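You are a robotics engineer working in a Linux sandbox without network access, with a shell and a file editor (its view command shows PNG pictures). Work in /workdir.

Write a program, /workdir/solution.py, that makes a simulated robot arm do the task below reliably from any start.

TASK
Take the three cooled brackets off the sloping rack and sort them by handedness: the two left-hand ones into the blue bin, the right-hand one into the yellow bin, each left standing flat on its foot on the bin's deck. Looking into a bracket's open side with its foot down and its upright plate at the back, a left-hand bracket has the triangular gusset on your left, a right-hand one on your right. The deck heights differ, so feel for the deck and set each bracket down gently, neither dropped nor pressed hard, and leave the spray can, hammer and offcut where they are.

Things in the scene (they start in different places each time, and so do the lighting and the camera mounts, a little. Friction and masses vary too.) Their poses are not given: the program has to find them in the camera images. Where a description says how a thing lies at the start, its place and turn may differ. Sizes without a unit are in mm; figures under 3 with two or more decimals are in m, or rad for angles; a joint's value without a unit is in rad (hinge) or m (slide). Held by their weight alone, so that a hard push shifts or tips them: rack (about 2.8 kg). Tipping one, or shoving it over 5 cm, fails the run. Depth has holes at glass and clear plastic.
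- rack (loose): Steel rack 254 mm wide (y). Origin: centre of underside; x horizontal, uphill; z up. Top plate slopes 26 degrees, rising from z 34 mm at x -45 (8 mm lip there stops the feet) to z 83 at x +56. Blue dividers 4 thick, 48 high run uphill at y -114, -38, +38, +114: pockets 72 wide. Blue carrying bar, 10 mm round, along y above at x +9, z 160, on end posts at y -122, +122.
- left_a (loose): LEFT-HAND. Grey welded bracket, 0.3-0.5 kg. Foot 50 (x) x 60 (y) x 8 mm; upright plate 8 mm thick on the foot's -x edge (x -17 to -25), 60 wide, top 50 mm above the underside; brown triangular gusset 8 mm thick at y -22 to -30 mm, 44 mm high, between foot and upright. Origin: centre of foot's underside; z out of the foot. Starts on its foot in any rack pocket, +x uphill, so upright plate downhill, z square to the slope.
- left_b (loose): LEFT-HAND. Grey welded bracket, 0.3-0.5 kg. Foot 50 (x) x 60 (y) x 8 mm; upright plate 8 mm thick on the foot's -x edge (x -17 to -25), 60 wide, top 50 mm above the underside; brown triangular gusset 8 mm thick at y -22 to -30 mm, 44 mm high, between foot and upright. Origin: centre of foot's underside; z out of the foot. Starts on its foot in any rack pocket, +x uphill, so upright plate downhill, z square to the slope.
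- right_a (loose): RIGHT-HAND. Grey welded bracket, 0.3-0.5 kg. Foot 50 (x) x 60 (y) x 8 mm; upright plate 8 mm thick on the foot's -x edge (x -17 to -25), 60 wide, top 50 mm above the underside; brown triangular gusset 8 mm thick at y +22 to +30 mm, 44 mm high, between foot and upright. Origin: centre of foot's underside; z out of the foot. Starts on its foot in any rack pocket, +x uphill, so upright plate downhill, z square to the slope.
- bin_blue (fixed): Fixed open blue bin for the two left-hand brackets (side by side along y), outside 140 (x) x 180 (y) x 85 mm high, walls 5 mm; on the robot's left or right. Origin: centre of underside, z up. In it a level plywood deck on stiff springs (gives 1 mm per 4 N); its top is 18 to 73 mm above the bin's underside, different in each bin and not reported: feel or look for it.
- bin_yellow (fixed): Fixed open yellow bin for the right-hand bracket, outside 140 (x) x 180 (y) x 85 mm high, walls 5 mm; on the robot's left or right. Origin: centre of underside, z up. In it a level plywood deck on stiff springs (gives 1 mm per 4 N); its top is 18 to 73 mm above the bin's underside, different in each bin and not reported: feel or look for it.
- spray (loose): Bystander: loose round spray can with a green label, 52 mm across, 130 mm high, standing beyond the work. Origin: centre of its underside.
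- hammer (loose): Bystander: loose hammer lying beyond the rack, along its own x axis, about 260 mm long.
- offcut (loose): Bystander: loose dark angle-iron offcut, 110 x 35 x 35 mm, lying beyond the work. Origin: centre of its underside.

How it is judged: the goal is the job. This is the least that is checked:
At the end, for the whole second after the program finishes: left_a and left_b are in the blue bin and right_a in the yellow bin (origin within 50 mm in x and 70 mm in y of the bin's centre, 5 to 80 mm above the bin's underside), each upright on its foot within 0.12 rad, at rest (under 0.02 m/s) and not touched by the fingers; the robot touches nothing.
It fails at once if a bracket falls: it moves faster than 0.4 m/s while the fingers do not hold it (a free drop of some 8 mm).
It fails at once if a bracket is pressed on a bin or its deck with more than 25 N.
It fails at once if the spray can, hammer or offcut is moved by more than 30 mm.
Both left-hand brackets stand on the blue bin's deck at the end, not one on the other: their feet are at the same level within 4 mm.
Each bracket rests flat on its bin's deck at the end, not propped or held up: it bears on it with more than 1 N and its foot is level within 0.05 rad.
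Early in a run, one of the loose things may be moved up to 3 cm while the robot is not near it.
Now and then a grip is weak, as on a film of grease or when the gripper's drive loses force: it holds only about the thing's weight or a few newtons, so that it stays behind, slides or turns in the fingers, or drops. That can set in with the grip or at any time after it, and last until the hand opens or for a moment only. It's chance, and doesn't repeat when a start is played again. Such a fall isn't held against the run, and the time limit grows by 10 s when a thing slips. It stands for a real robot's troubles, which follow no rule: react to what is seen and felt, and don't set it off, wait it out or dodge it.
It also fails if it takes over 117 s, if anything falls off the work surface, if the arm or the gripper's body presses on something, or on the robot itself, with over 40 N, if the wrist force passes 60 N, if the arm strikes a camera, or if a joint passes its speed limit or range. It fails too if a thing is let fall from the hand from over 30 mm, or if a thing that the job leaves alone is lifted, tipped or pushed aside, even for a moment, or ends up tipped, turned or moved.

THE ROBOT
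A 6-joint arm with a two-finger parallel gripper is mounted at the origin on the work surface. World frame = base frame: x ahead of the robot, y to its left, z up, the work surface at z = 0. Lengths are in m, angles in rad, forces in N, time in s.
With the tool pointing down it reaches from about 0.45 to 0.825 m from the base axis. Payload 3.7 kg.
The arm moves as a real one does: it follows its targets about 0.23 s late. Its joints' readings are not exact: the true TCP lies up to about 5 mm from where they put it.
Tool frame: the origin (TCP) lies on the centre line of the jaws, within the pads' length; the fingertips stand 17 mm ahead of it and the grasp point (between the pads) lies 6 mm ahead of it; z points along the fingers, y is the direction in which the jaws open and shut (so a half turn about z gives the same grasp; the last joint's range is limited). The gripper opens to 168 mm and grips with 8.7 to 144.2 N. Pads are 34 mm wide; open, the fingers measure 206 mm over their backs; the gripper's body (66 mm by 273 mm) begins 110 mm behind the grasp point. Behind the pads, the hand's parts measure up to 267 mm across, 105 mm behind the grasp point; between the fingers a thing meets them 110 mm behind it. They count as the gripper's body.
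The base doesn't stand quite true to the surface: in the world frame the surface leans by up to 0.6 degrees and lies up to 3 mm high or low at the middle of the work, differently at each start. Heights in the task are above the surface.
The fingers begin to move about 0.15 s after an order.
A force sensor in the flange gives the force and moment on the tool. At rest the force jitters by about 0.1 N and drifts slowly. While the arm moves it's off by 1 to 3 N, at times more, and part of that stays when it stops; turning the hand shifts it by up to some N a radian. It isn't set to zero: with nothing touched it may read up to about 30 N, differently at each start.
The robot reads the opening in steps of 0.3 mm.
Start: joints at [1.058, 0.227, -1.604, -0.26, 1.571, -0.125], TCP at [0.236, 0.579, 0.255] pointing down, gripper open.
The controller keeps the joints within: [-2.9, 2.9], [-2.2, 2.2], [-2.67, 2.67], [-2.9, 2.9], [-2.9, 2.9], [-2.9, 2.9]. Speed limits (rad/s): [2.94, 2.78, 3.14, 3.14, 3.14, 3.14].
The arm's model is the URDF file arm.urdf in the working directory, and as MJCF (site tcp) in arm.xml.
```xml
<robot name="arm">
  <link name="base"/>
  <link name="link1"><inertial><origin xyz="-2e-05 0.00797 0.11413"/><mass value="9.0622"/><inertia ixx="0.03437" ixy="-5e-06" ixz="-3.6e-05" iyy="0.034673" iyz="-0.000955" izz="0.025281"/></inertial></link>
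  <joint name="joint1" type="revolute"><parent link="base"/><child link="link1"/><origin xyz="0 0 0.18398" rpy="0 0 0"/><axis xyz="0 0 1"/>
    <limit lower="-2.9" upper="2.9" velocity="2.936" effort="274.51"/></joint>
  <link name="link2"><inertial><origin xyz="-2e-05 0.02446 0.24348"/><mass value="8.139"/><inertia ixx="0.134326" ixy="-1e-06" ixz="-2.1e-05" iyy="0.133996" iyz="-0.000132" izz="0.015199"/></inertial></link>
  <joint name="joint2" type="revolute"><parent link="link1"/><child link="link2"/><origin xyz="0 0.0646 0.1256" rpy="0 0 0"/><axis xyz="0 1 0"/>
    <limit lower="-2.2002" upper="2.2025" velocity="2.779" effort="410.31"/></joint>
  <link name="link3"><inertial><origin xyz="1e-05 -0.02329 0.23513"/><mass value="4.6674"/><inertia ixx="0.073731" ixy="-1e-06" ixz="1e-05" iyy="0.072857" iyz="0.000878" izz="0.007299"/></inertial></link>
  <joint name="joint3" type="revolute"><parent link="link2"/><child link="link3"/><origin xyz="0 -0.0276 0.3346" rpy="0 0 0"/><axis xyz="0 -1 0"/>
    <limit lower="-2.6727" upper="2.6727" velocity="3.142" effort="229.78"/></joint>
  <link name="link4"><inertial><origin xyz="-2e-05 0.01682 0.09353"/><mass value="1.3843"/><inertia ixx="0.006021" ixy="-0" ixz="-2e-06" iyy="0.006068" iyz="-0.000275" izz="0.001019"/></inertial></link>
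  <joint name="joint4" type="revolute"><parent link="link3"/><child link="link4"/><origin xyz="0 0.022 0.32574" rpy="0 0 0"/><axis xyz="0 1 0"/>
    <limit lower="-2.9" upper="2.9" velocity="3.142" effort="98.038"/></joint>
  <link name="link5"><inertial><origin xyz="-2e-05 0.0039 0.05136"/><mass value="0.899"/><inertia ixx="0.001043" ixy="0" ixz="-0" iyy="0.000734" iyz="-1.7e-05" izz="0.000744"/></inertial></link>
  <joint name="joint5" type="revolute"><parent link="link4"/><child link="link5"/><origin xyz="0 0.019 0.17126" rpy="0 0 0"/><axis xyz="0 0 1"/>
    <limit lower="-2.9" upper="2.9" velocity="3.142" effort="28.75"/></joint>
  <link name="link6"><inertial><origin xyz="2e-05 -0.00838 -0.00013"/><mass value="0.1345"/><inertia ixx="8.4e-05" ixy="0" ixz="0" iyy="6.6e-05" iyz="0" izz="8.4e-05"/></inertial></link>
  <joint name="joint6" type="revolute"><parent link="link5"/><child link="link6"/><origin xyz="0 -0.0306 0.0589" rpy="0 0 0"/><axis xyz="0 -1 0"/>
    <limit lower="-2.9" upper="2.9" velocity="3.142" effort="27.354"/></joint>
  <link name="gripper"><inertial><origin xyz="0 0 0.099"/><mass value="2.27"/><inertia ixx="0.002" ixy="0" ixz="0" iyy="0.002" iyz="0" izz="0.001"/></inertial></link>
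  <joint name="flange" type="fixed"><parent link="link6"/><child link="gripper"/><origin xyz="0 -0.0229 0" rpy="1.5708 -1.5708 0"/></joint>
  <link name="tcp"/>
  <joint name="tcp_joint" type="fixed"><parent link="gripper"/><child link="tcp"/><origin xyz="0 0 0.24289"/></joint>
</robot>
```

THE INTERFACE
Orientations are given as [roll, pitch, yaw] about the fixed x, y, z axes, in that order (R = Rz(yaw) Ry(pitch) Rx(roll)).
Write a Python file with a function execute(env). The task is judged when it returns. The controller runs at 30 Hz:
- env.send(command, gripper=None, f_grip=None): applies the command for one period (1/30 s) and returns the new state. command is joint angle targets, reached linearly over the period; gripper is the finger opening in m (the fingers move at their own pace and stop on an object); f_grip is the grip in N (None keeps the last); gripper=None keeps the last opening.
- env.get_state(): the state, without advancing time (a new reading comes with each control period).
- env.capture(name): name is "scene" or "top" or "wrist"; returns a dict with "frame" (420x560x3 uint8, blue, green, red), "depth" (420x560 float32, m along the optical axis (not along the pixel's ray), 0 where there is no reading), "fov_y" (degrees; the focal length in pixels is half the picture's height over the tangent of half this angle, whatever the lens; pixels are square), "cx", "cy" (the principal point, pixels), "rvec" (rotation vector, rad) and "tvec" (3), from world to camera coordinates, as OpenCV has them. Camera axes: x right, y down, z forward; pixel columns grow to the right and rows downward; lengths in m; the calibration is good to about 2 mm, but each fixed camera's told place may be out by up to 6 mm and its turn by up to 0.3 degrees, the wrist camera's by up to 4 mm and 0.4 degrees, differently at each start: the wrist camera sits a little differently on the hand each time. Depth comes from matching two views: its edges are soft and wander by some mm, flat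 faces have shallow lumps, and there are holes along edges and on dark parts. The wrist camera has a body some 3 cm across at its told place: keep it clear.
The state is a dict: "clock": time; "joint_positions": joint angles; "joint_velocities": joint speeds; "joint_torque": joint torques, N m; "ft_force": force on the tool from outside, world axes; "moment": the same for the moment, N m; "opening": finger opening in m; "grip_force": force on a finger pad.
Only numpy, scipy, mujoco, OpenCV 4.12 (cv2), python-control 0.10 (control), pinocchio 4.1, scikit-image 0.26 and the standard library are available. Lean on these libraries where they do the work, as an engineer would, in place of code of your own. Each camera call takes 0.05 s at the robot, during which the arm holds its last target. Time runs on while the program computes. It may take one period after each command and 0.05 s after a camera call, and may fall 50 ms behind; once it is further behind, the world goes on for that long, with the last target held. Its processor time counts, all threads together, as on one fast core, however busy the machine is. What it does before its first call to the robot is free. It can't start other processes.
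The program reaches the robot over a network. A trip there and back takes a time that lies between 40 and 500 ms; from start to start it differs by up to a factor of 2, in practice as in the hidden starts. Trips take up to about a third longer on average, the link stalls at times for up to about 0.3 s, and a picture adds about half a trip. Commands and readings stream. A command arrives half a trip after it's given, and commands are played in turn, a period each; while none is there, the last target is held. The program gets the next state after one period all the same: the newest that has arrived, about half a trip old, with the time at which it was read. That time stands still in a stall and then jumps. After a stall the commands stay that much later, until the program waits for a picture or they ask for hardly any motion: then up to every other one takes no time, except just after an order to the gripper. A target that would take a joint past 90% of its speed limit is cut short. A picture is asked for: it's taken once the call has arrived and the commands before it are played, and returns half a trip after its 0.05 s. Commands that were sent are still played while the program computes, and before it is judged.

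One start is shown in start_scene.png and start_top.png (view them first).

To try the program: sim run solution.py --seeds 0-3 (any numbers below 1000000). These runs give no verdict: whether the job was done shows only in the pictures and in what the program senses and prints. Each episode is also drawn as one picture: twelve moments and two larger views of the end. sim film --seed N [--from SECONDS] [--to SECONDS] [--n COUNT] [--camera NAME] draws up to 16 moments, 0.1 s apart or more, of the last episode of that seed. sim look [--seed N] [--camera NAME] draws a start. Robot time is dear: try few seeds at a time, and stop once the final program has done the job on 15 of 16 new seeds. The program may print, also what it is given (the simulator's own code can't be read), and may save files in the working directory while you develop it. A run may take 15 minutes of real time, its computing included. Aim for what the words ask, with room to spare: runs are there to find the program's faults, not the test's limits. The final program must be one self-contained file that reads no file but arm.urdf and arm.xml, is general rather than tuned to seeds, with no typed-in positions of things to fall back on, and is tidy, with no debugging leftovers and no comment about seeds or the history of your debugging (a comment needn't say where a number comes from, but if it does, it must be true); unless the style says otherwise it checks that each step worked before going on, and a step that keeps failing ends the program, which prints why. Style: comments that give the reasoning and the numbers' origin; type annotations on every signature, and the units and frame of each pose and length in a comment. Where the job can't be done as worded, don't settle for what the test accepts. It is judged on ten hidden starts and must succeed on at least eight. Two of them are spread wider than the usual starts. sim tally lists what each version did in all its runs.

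```bash
cd /workdir; ls -la; cat arm.xml; sim --help; nproc
```

View /workdir/start_scene.png

View /workdir/start_top.png

```text
total 632
drwxr-xr-x  3 agent agent   4096 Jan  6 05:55 .
drwxr-xr-x 23 root  root    4096 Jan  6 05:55 ..
-rw-r--r--  1 agent agent   3055 Jan  1  1970 arm.urdf
-rw-r--r--  1 agent agent   2089 Jan  1  1970 arm.xml
drwxr-xr-x  2 agent agent   4096 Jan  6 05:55 pics
-rw-r--r--  1 agent agent 337650 Jan  1  1970 start_scene.png
-rw-r--r--  1 agent agent 285152 Jan  1  1970 start_top.png
<mujoco model="arm">
  <compiler angle="radian" eulerseq="XYZ"/>
  <worldbody>
    <body name="link1" pos="0 0 0.18398" euler="0 0 0">
      <joint name="joint1" axis="0 0 1" range="-2.9 2.9" armature="11.4"/>
      <inertial pos="-2e-05 0.00797 0.11413" mass="9.0622" fullinertia="0.03437 0.034673 0.025281 -5e-06 -3.6e-05 -0.000955"/>
      <body name="link2" pos="0 0.0646 0.1256" euler="0 0 0">
        <joint name="joint2" axis="0 1 0" range="-2.2002 2.2025" armature="19.7"/>
        <inertial pos="-2e-05 0.02446 0.24348" mass="8.139" fullinertia="0.134326 0.133996 0.015199 -1e-06 -2.1e-05 -0.000132"/>
        <body name="link3" pos="0 -0.0276 0.3346" euler="0 0 0">
          <joint name="joint3" axis="0 -1 0" range="-2.6727 2.6727" armature="4.2"/>
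          <inertial pos="1e-05 -0.02329 0.23513" mass="4.6674" fullinertia="0.073731 0.072857 0.007299 -1e-06 1e-05 0.000878"/>
          <body name="link4" pos="0 0.022 0.32574" euler="0 0 0">
            <joint name="joint4" axis="0 1 0" range="-2.9 2.9" armature="0.714"/>
            <inertial pos="-2e-05 0.01682 0.09353" mass="1.3843" fullinertia="0.006021 0.006068 0.001019 -0 -2e-06 -0.000275"/>
            <body name="link5" pos="0 0.019 0.17126" euler="0 0 0">
              <joint name="joint5" axis="0 0 1" range="-2.9 2.9" armature="0.157"/>
              <inertial pos="-2e-05 0.0039 0.05136" mass="0.899" fullinertia="0.001043 0.000734 0.000744 0 -0 -1.7e-05"/>
              <body name="link6" pos="0 -0.0306 0.0589" euler="0 0 0">
                <joint name="joint6" axis="0 -1 0" range="-2.9 2.9" armature="0.141"/>
                <inertial pos="2e-05 -0.00838 -0.00013" mass="0.1345" fullinertia="8.4e-05 6.6e-05 8.4e-05 0 0 0"/>
                <body name="gripper" pos="0 -0.0229 0" euler="1.5708 -1.5708 0">
                  <inertial pos="0 0 0.099" mass="2.27" diaginertia="0.002 0.002 0.001"/>
                  <site name="tcp" pos="0 0 0.24289"/>
                </body>
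              </body>
            </body>
          </body>
        </body>
      </body>
    </body>
  </worldbody>
</mujoco>usage: sim [-h] {run,look,film,tally} ...

positional arguments:
  {run,look,film,tally}

options:
  -h, --help            show this help message and exit
4
```

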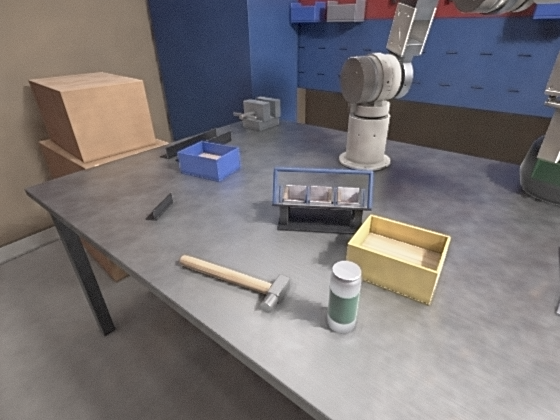

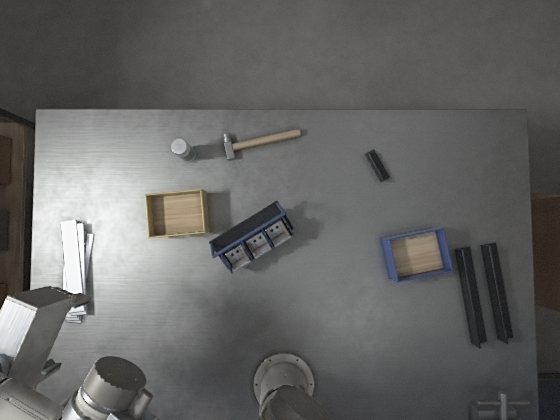

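```bash
cd /workdir; sim run --help; sim look --help; sim film --help; ls pics; for s in 1 2 3 4 5 6; do sim look --seed $s --camera top; done; ls pics
```

```text
usage: sim run [-h] [--seeds SEEDS] [--film] program

positional arguments:
  program

options:
  -h, --help     show this help message and exit
  --seeds SEEDS
  --film
usage: sim look [-h] [--seed SEED] [--camera CAMERA]

options:
  -h, --help       show this help message and exit
  --seed SEED
  --camera CAMERA
usage: sim film [-h] [--seed SEED] [--from START] [--to STOP] [--n N]
                [--camera CAMERA]

options:
  -h, --help       show this help message and exit
  --seed SEED
  --from START
  --to STOP
  --n N
  --camera CAMERA
picture: /workdir/pics/look_1.png
picture: /workdir/pics/look_2.png
picture: /workdir/pics/look_3.png
picture: /workdir/pics/look_4.png
picture: /workdir/pics/look_5.png
picture: /workdir/pics/look_6.png
look_1.png
look_2.png
look_3.png
look_4.png
look_5.png
look_6.png
```

```bash
cd /workdir; python3 -c "
import cv2,numpy as np
im=[cv2.imread(f'pics/look_{i}.png') for i in range(1,7)]
print(im[0].shape)
cv2.imwrite('m.png',np.vstack([np.hstack(im[:3]),np.hstack(im[3:])]))"
```

View /workdir/m.png

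```text
(420, 560, 3)
```

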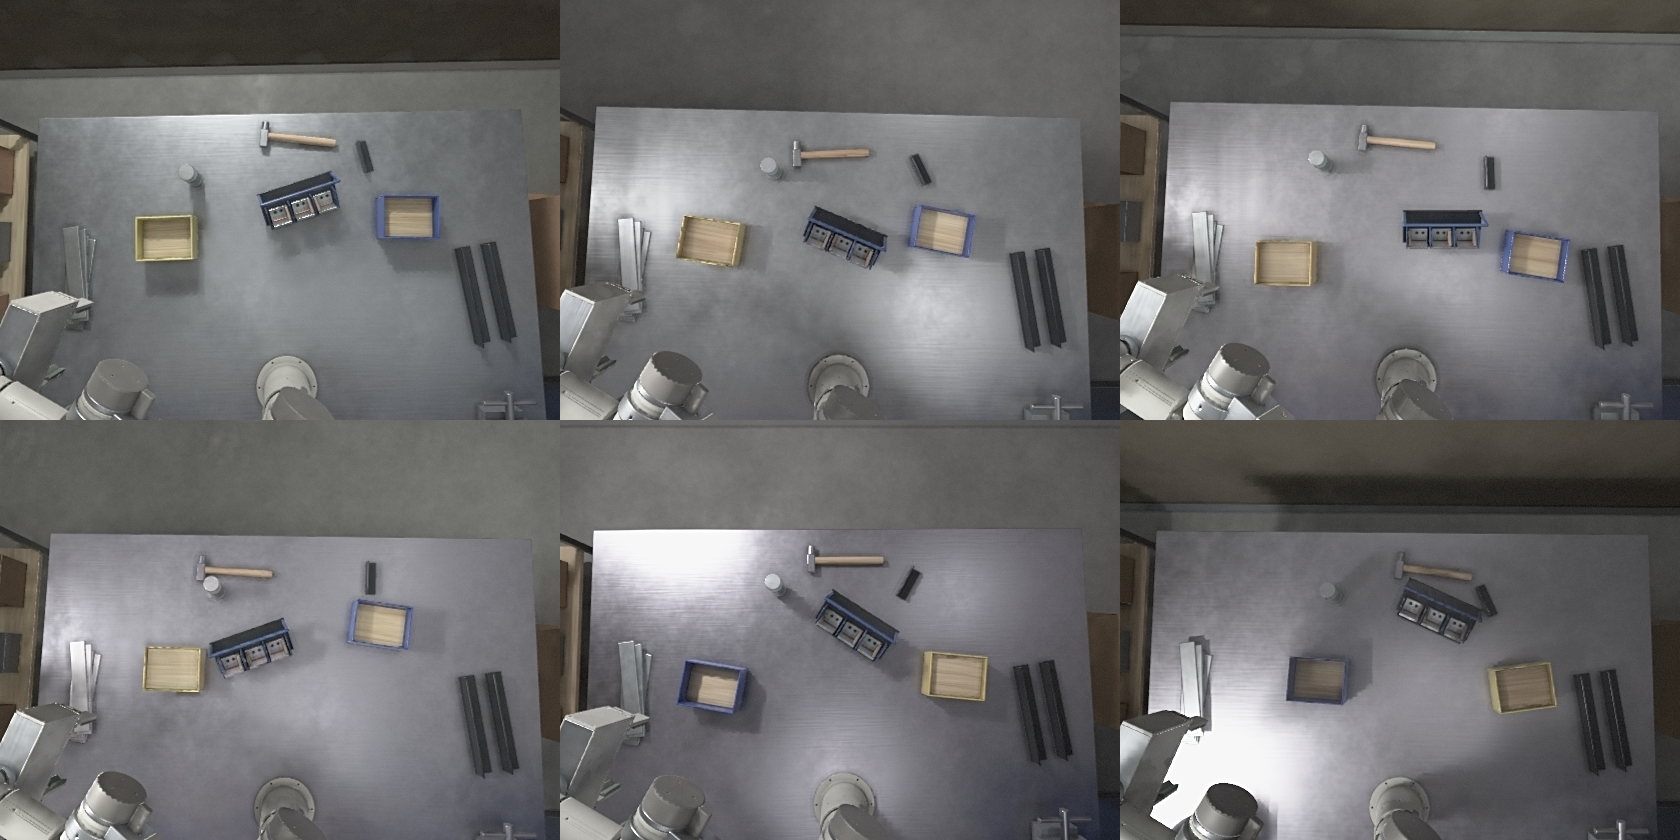

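```bash
cd /workdir; mkdir -p dev data; cat > dev/cap.py <<'E'
import numpy as np, pickle, time
def execute(env):
    s=env.get_state(); print(s)
    d={'s':s}
    for n in ('top','scene','wrist'):
        d[n]=env.capture(n); print(n,{k:v for k,v in d[n].items() if k not in('frame','depth')}, env.get_state()['clock'])
    q=np.array(s['joint_positions'])
    for i in range(50):
        s=env.send(q,gripper=0.03,f_grip=40); 
        if i%3==0: print(round(s['clock'],3),s['opening'],s['grip_force'],np.round(s['ft_force'],2))
    d['wrist2']=env.capture('wrist'); d['scene2']=env.capture('scene')
    pickle.dump(d,open('data/cap_%d.pkl'%(abs(hash(d['top']['frame'].tobytes()))%1000),'wb'))
E
sim run dev/cap.py --seeds 0; ls data pics
```

```text
seed 0: ran (4.72 s)
  peaks (forces smoothed over 0.04 s; joint_speed as a share of its limit): {'wrist_N': 0.08, 'joint_speed': 0.0}
  printed:
    {'clock': 0.0, 'joint_positions': array([ 1.05789601,  0.22662059, -1.6049484 , -0.25952644,  1.57080191,
           -0.12511286]), 'joint_velocities': array([ 0.00030258, -0.00032459, -0.00083629, -0.00077981, -0.0005676 ,
           -0.00018273]), 'joint_torque': array([-5.05091512e-02, -4.99928769e+01,  3.35822379e+01, -8.79627638e+00,
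           -2.26364473e-02,  1.74608796e-02]), 'ft_force': array([  5.05722399,   9.5936991 , -16.06138962]), 'moment': array([ 0.23294592, -0.29546604, -0.1020786 ]), 'grip_force': 0.0, 'opening': 0.16811199999999998}
    top {'fov_y': 60.99300323194426, 'cx': 276.75723530568837, 'cy': 208.30580786030208, 'rvec': array([ 2.17459423, -2.19091691,  0.07613081]), 'tvec': array([0.01835799, 0.58694526, 1.15902782])} 0.2333
    scene {'fov_y': 65.9185655477477, 'cx': 280.71609837765567, 'cy': 205.31144861815105, 'rvec': array([ 1.01690135,  2.20962869, -1.21638903]), 'tvec': array([ 0.34516719, -0.19205073,  1.30964515])} 0.5917
    wrist {'fov_y': 62.32483483539863, 'cx': 280.70627842782847, 'cy': 209.60957705951233, 'rvec': array([-2.83465149,  0.55650415,  0.07295158]), 'tvec': array([0.00248082, 0.57057569, 0.6222554 ])} 0.8917
    0.917 0.16811199999999998 0.0 [  5.16   9.77 -16.  ]
    1.058 0.16811199999999998 0.0 [  4.89   9.52 -16.25]
    1.158 0.16811199999999998 0.0 [  5.02   9.34 -16.2 ]
    1.233 0.16811199999999998 0.0 [  4.95   9.42 -16.3 ]
    1.325 0.16274 0.0 [  5.08   9.53 -16.2 ]
    1.442 0.14599199999999998 0.0 [  4.91   9.59 -16.39]
    1.558 0.12797999999999998 0.0 [  4.98   9.51 -16.34]
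    1.625 0.11755199999999999 0.0 [  5.05   9.53 -15.86]
    1.725 0.10206799999999999 0.0 [  5.03   9.75 -16.24]
    1.858 0.08121199999999999 0.0 [  4.91   9.33 -16.22]
    1.958 0.065728 0.0 [  5.11   9.49 -16.15]
    2.025 0.055299999999999995 0.0 [  4.98   9.8  -16.12]
    2.158 0.035075999999999996 0.0 [  4.98   9.72 -16.07]
    2.242 0.030968 0.0 [  5.01   9.55 -15.95]
    2.35 0.030019999999999998 0.0 [  5.15   9.47 -15.88]
    2.425 0.030019999999999998 0.0 [  5.03   9.7  -16.13]
    2.525 0.030019999999999998 0.0 [  5.09   9.52 -16.11]
seed 0 drawn, picture: /workdir/pics/film_1_0.png
1 run
data:
cap_383.pkl

pics:
film_1_0.png
look_1.png
look_2.png
look_3.png
look_4.png
look_5.png
look_6.png
```

```bash
cd /workdir; cat > dev/v1.py <<'E'
import pickle,glob,cv2,numpy as np,mujoco
np.set_printoptions(precision=4,suppress=True)
d=pickle.load(open(glob.glob('data/cap*')[0],'rb'))
m=mujoco.MjModel.from_xml_path('arm.xml');D=mujoco.MjData(m);D.qpos[:]=d['s']['joint_positions'];mujoco.mj_kinematics(m,D)
R=D.site_xmat[0].reshape(3,3);p=D.site_xpos[0];print(R,p)
c=d['wrist'];Rc=cv2.Rodrigues(c['rvec'])[0].T;pc=-Rc@c['tvec'];print(R.T@Rc,R.T@(pc-p))
def dv(x,lo,hi):
    o=cv2.applyColorMap(np.clip((x-lo)/(hi-lo)*255,0,255).astype('u1'),cv2.COLORMAP_TURBO);o[x==0]=0;return o
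cv2.imwrite('m.png',np.vstack([np.hstack([d['wrist']['frame'],d['wrist2']['frame'],d['scene2']['frame']]),np.hstack([dv(d['wrist']['depth'],.05,.5),dv(d['wrist2']['depth'],.05,.5),dv(d['top']['depth'],.95,1.25)])]))
E
python3 dev/v1.py
```

View /workdir/m.png

View /workdir/pics/film_1_0.png

```text
[[ 0.3781  0.9257 -0.0006]
 [ 0.9257 -0.3781 -0.0011]
 [-0.0012 -0.0002 -1.    ]] [0.2361 0.5782 0.255 ]
[[-0.     -0.9675 -0.2529]
 [ 1.      0.0001 -0.0006]
 [ 0.0006 -0.2529  0.9675]] [ 0.0851 -0.0021 -0.202 ]
```

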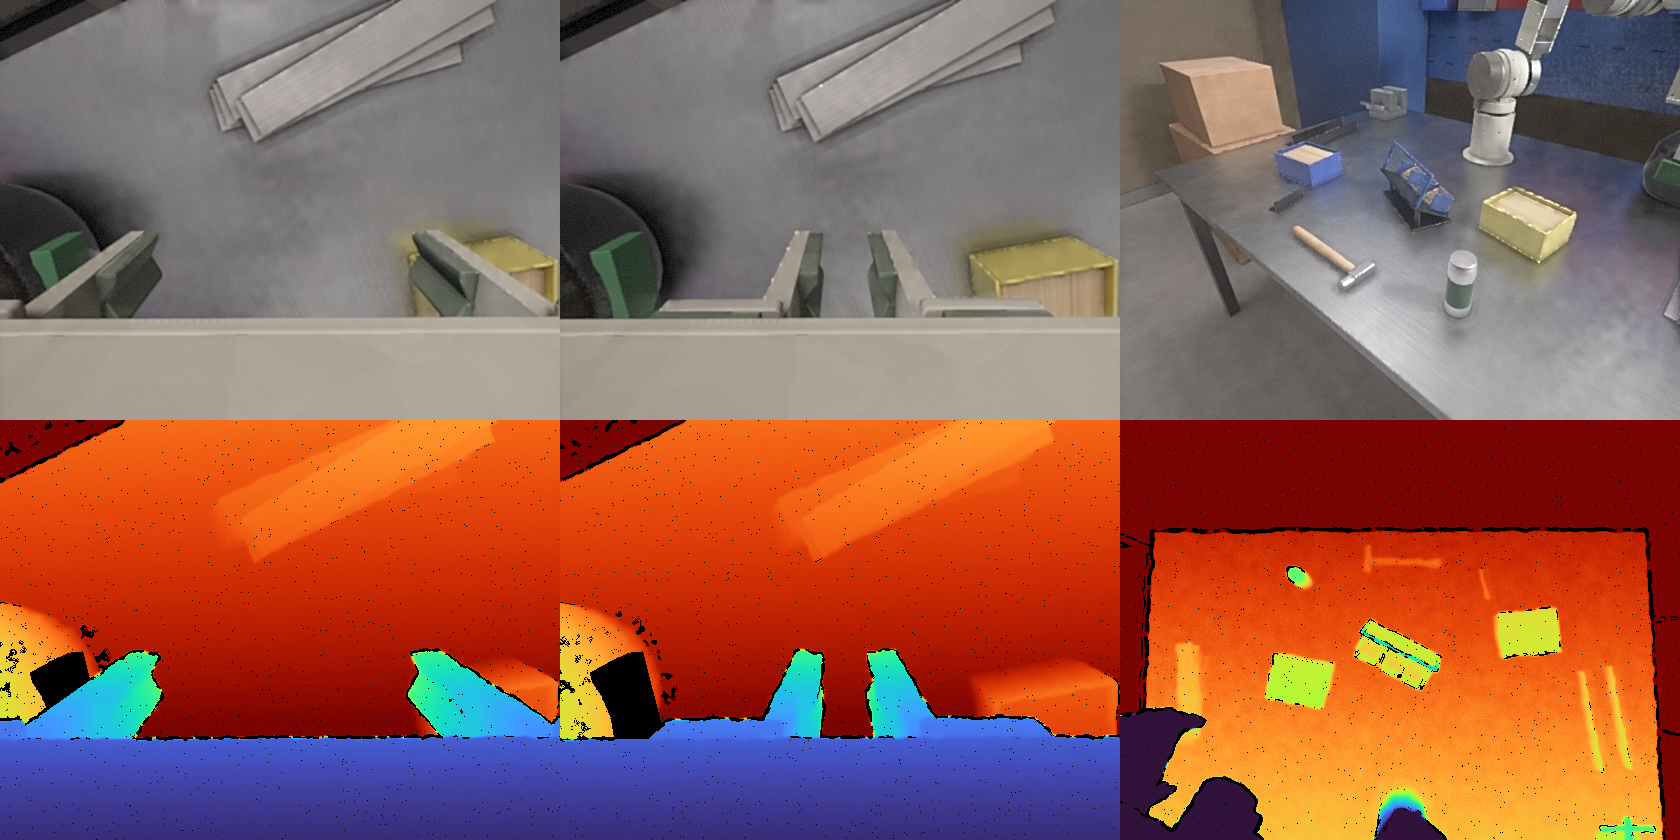

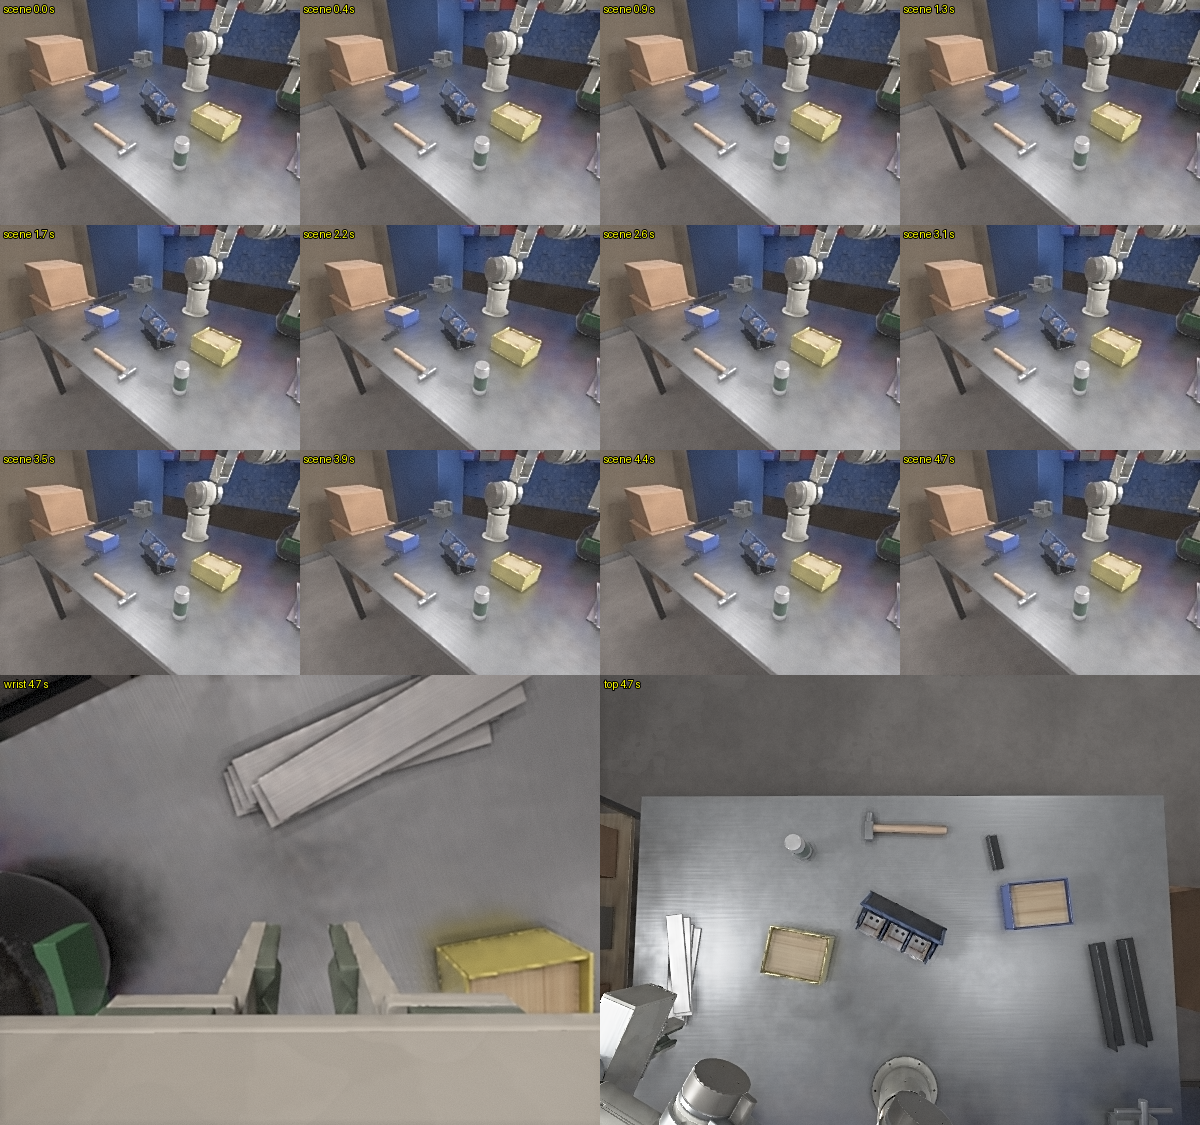

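```bash
cd /workdir; cat >> dev/v1.py <<'E'
def cloud(c):
    h,w=c['depth'].shape;f=h/2/np.tan(np.radians(c['fov_y'])/2);v,u=np.mgrid[:h,:w];z=c['depth']
    P=np.stack([(u-c['cx'])/f*z,(v-c['cy'])/f*z,z],-1);Rc=cv2.Rodrigues(c['rvec'])[0]
    return (P-c['tvec'])@Rc
def plot(P,C,a,b,lo,hi,s):
    im=np.full((int((hi[1]-lo[1])*s),int((hi[0]-lo[0])*s),3),255,'u1')
    for g in np.arange(-1,1,.01):
        cv2.line(im,(int((g-lo[0])*s),0),(int((g-lo[0])*s),9999),(0,0,255) if abs(g)<1e-6 else (220,220,220));cv2.line(im,(0,int((g-lo[1])*s)),(9999,int((g-lo[1])*s)),(0,0,255) if abs(g)<1e-6 else (220,220,220))
    for q,c in zip(P,C): cv2.circle(im,(int((q[a]-lo[0])*s),int((q[b]-lo[1])*s)),1,c.tolist(),-1)
    return im
c=d['wrist2'];P=(cloud(c)-p)@R;k=(c['depth']>0)&(c['depth']<.26)
cv2.imwrite('m.png',np.hstack([plot(P[k],c['frame'][k],1,2,(-.11,-.14),(.11,.04),4000),plot(P[k],c['frame'][k],0,2,(-.05,-.14),(.05,.04),4000),plot(P[k&(P[...,2]>-.05)],c['frame'][k&(P[...,2]>-.05)],0,1,(-.05,-.09),(.05,.09),4000)]))
W=cloud(d['top']);print(W[237,278],W[225,180],W[215,408], W[300,300])
c=d['scene'];Rc=cv2.Rodrigues(c['rvec'])[0].T;print(-Rc@c['tvec'])
c=d['top'];Rc=cv2.Rodrigues(c['rvec'])[0].T;print(-Rc@c['tvec'])
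E
python3 dev/v1.py
```

View /workdir/m.png

```text
[[ 0.3781  0.9257 -0.0006]
 [ 0.9257 -0.3781 -0.0011]
 [-0.0012 -0.0002 -1.    ]] [0.2361 0.5782 0.255 ]
[[-0.     -0.9675 -0.2529]
 [ 1.      0.0001 -0.0006]
 [ 0.0006 -0.2529  0.9675]] [ 0.0851 -0.0021 -0.202 ]
[0.4927 0.0106 0.0627] [0.5347 0.3385 0.0047] [ 0.5587 -0.3982  0.0789] [ 0.2852 -0.0602  0.0073]
[1.1537 0.513  0.5264]
[0.5011 0.0106 1.1987]
```

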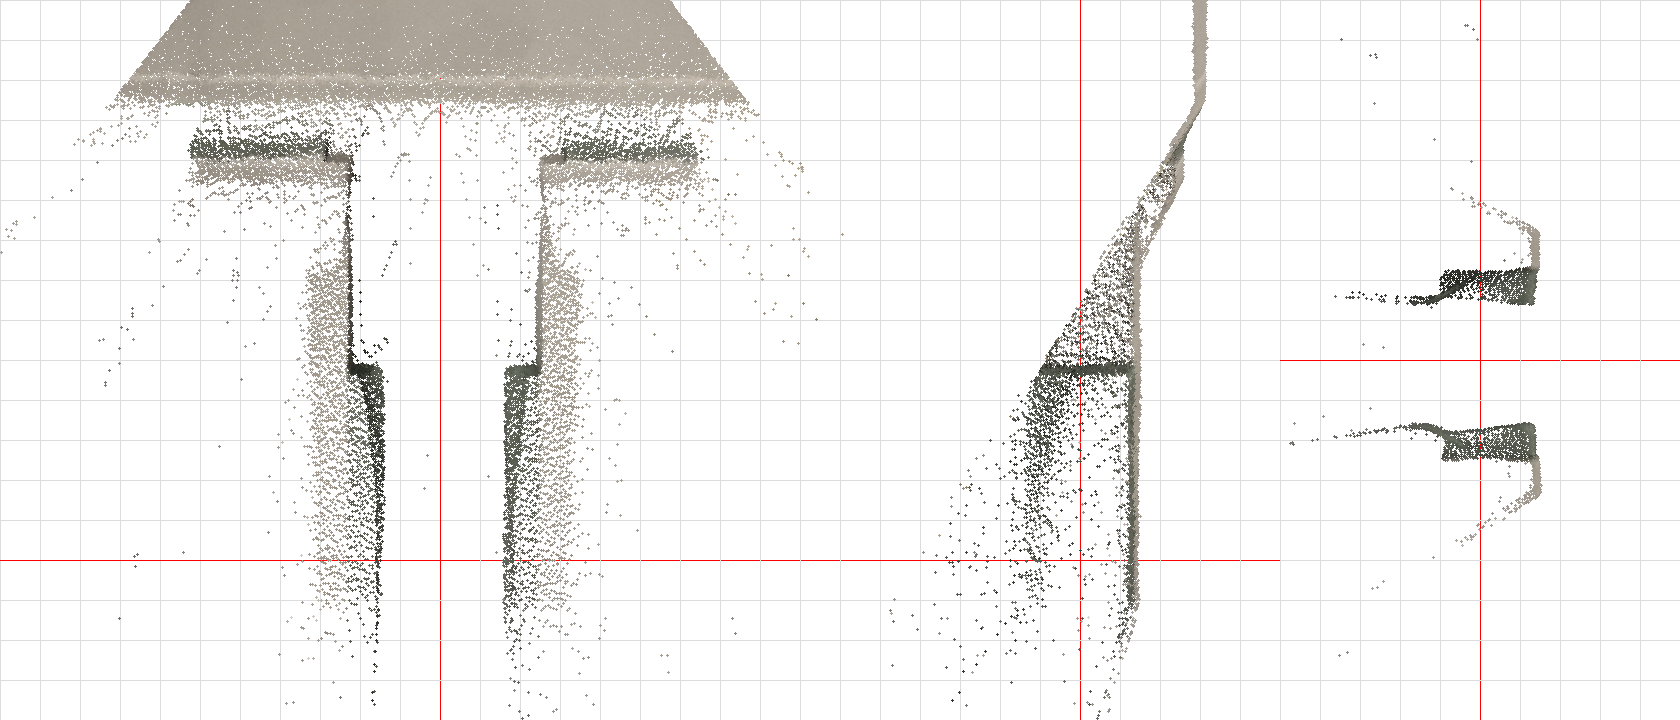

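```bash
cd /workdir; cat > dev/kin.py <<'E'
import numpy as np, mujoco, cv2, pickle
from scipy.spatial.transform import Rotation as Rot
m=mujoco.MjModel.from_xml_path('arm.xml');D=mujoco.MjData(m)
def fk(q):
    D.qpos[:]=q;mujoco.mj_kinematics(m,D);return D.site_xpos[0].copy(),D.site_xmat[0].reshape(3,3).copy()
def ik(p,R,q):
    q=np.array(q);J=np.zeros((6,6))
    for i in range(100):
        a,B=fk(q);e=np.r_[p-a,Rot.from_matrix(R@B.T).as_rotvec()]
        if np.abs(e).max()<1e-5:return q
        mujoco.mj_comPos(m,D);mujoco.mj_jacSite(m,D,J[:3],J[3:],0)
        d=J.T@np.linalg.solve(J@J.T+1e-5*np.eye(6),e);q+=d/max(1,np.abs(d).max()/.3)
def tool(yaw,tilt):
    return Rot.from_euler('ZY',[yaw,-tilt]).as_matrix()@np.array([[0,1,0],[1,0,0],[0,0,-1.]])
E
cat > dev/t.py <<'E'
exec(open('dev/kin.py').read());np.set_printoptions(precision=2,suppress=True)
for r in (.40,.42,.44,.47,.5,.53,.56):
  for t in (0,8,16,26):
    q=ik(np.array([r,0,.077]),tool(0,np.radians(t)),[0,.3,-2,-.7,1.57,-1.57]);print(r,t,q,D.xpos[4])
E
python3 dev/t.py
cat dev/kin.py > dev/e2.py; cat >> dev/e2.py <<'E'
def execute(env):
    np.set_printoptions(precision=3,suppress=True)
    s=env.get_state();q=np.array(s['joint_positions']);out={}
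    def go(qn,T,g=None):
        nonlocal q
        for u in np.linspace(0,1,int(T*30))[1:]: s=env.send(q+(qn-q)*(u**3*(10-15*u+6*u*u)),gripper=g)
        q=qn
        for i in range(20): s=env.send(q)
        return s
    out['top']=env.capture('top')
    yaw=-.42;Rz=Rot.from_euler('z',yaw).as_matrix();o=np.array([.505,.0,0])
    for k,(y,z) in enumerate([(-.07,.24),(-.146,.19),(0.006,.19)]):
        s=go(ik(o+Rz@[-.05,y,z],tool(yaw,0),[0,.3,-2,-.7,1.57,-1.57]),2.5 if k==0 else 1,.036)
        out['w%d'%k]=(env.capture('wrist'),s)
    go(ik(np.array([.42,-.28,.25]),tool(-.6,0),q),1.5)
    go(ik(np.array([.40,-.27,.08]),tool(-.6,.15),q),1.5)
    for k,r in enumerate([.47,.46,.45,.44,.435,.43]):
        qn=ik(np.array([r*np.cos(.6),-r*np.sin(.6),.08]),tool(-.6,.15),q)
        if qn[2]<-2.65:break
        s=go(qn,.6);D.qpos[:]=qn;mujoco.mj_forward(m,D)
        print(r,qn,s['joint_positions']-qn,s['joint_torque']-D.qfrc_bias)
    out['scene']=env.capture('scene');out['top2']=env.capture('top');out['q']=q
    pickle.dump(out,open('data/e2.pkl','wb'))
E
sim run dev/e2.py --seeds 0
```

```text
0.4 0 [-0.2  -0.06 -2.61 -0.98  1.57 -1.77] [0.17 0.03 0.37]
0.4 8 [-0.22  0.02 -2.76 -1.35  1.6  -1.79] [0.13 0.03 0.34]
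0.4 16 [-0.25  0.34 -2.88 -1.92  1.64 -1.81] [0.1  0.04 0.3 ]
0.4 26 [-0.29  1.14 -2.9  -2.9   1.7  -1.84] [0.06 0.04 0.25]
0.42 0 [-0.19  0.   -2.55 -0.98  1.57 -1.76] [0.19 0.02 0.37]
0.42 8 [-0.21  0.08 -2.7  -1.34  1.6  -1.78] [0.15 0.03 0.34]
0.42 16 [-0.23  0.33 -2.81 -1.85  1.63 -1.79] [0.12 0.03 0.3 ]
0.42 26 [-0.27  0.97 -2.85 -2.69  1.69 -1.82] [0.08 0.04 0.25]
0.44 0 [-0.18  0.06 -2.49 -0.98  1.57 -1.75] [0.21 0.02 0.37]
0.44 8 [-0.2   0.13 -2.64 -1.33  1.6  -1.77] [0.17 0.03 0.34]
0.44 16 [-0.22  0.34 -2.75 -1.79  1.63 -1.78] [0.14 0.03 0.3 ]
0.44 26 [-0.25  0.86 -2.8  -2.53  1.68 -1.8 ] [0.1  0.03 0.25]
0.47 0 [-0.17  0.14 -2.39 -0.96  1.57 -1.74] [0.24 0.02 0.37]
0.47 8 [-0.18  0.19 -2.54 -1.3   1.6  -1.75] [0.2  0.02 0.34]
0.47 16 [-0.2   0.36 -2.66 -1.72  1.63 -1.77] [0.17 0.03 0.3 ]
0.47 26 [-0.23  0.76 -2.72 -2.35  1.67 -1.78] [0.13 0.03 0.24]
0.5 0 [-0.16  0.22 -2.3  -0.94  1.57 -1.73] [0.27 0.02 0.37]
0.5 8 [-0.17  0.26 -2.44 -1.27  1.59 -1.74] [0.23 0.02 0.34]
0.5 16 [-0.19  0.39 -2.56 -1.65  1.62 -1.75] [0.2  0.02 0.3 ]
0.5 26 [-0.21  0.71 -2.63 -2.21  1.66 -1.76] [0.16 0.03 0.24]
0.53 0 [-0.15  0.29 -2.2  -0.91  1.57 -1.72] [0.3  0.02 0.37]
0.53 8 [-0.16  0.32 -2.35 -1.23  1.59 -1.73] [0.26 0.02 0.34]
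0.53 16 [-0.17  0.42 -2.46 -1.59  1.62 -1.74] [0.23 0.02 0.3 ]
0.53 26 [-0.2   0.68 -2.54 -2.1   1.66 -1.75] [0.19 0.02 0.24]
0.56 0 [-0.14  0.35 -2.09 -0.88  1.57 -1.71] [0.33 0.01 0.37]
0.56 8 [-0.15  0.37 -2.24 -1.19  1.59 -1.72] [0.29 0.02 0.34]
0.56 16 [-0.16  0.46 -2.36 -1.53  1.62 -1.73] [0.26 0.02 0.3 ]
0.56 26 [-0.18  0.68 -2.45 -2.    1.65 -1.74] [0.22 0.02 0.24]
seed 0: ran (18.94 s)
  peaks (forces smoothed over 0.04 s; joint_speed as a share of its limit): {'wrist_N': 1.99, 'joint_speed': 0.38}
  printed:
    0.47 [-0.784  0.186 -2.549 -1.312  1.598 -1.753] [0.    0.001 0.    0.    0.    0.   ] [-3.193 -4.911 -3.109 -1.15   0.381 -0.278]
    0.46 [-0.789  0.164 -2.58  -1.321  1.599 -1.757] [0. 0. 0. 0. 0. 0.] [-3.128 -5.086 -3.112 -1.205  0.392 -0.325]
    0.45 [-0.793  0.142 -2.612 -1.33   1.6   -1.762] [0. 0. 0. 0. 0. 0.] [-3.185 -4.928 -3.159 -1.198  0.356 -0.321]
    0.44 [-0.798  0.118 -2.643 -1.338  1.6   -1.767] [ 0.  0.  0.  0. -0.  0.] [-3.143 -4.896 -3.147 -1.247  0.372 -0.313]
seed 0 drawn, picture: /workdir/pics/film_2_0.png
1 run
```

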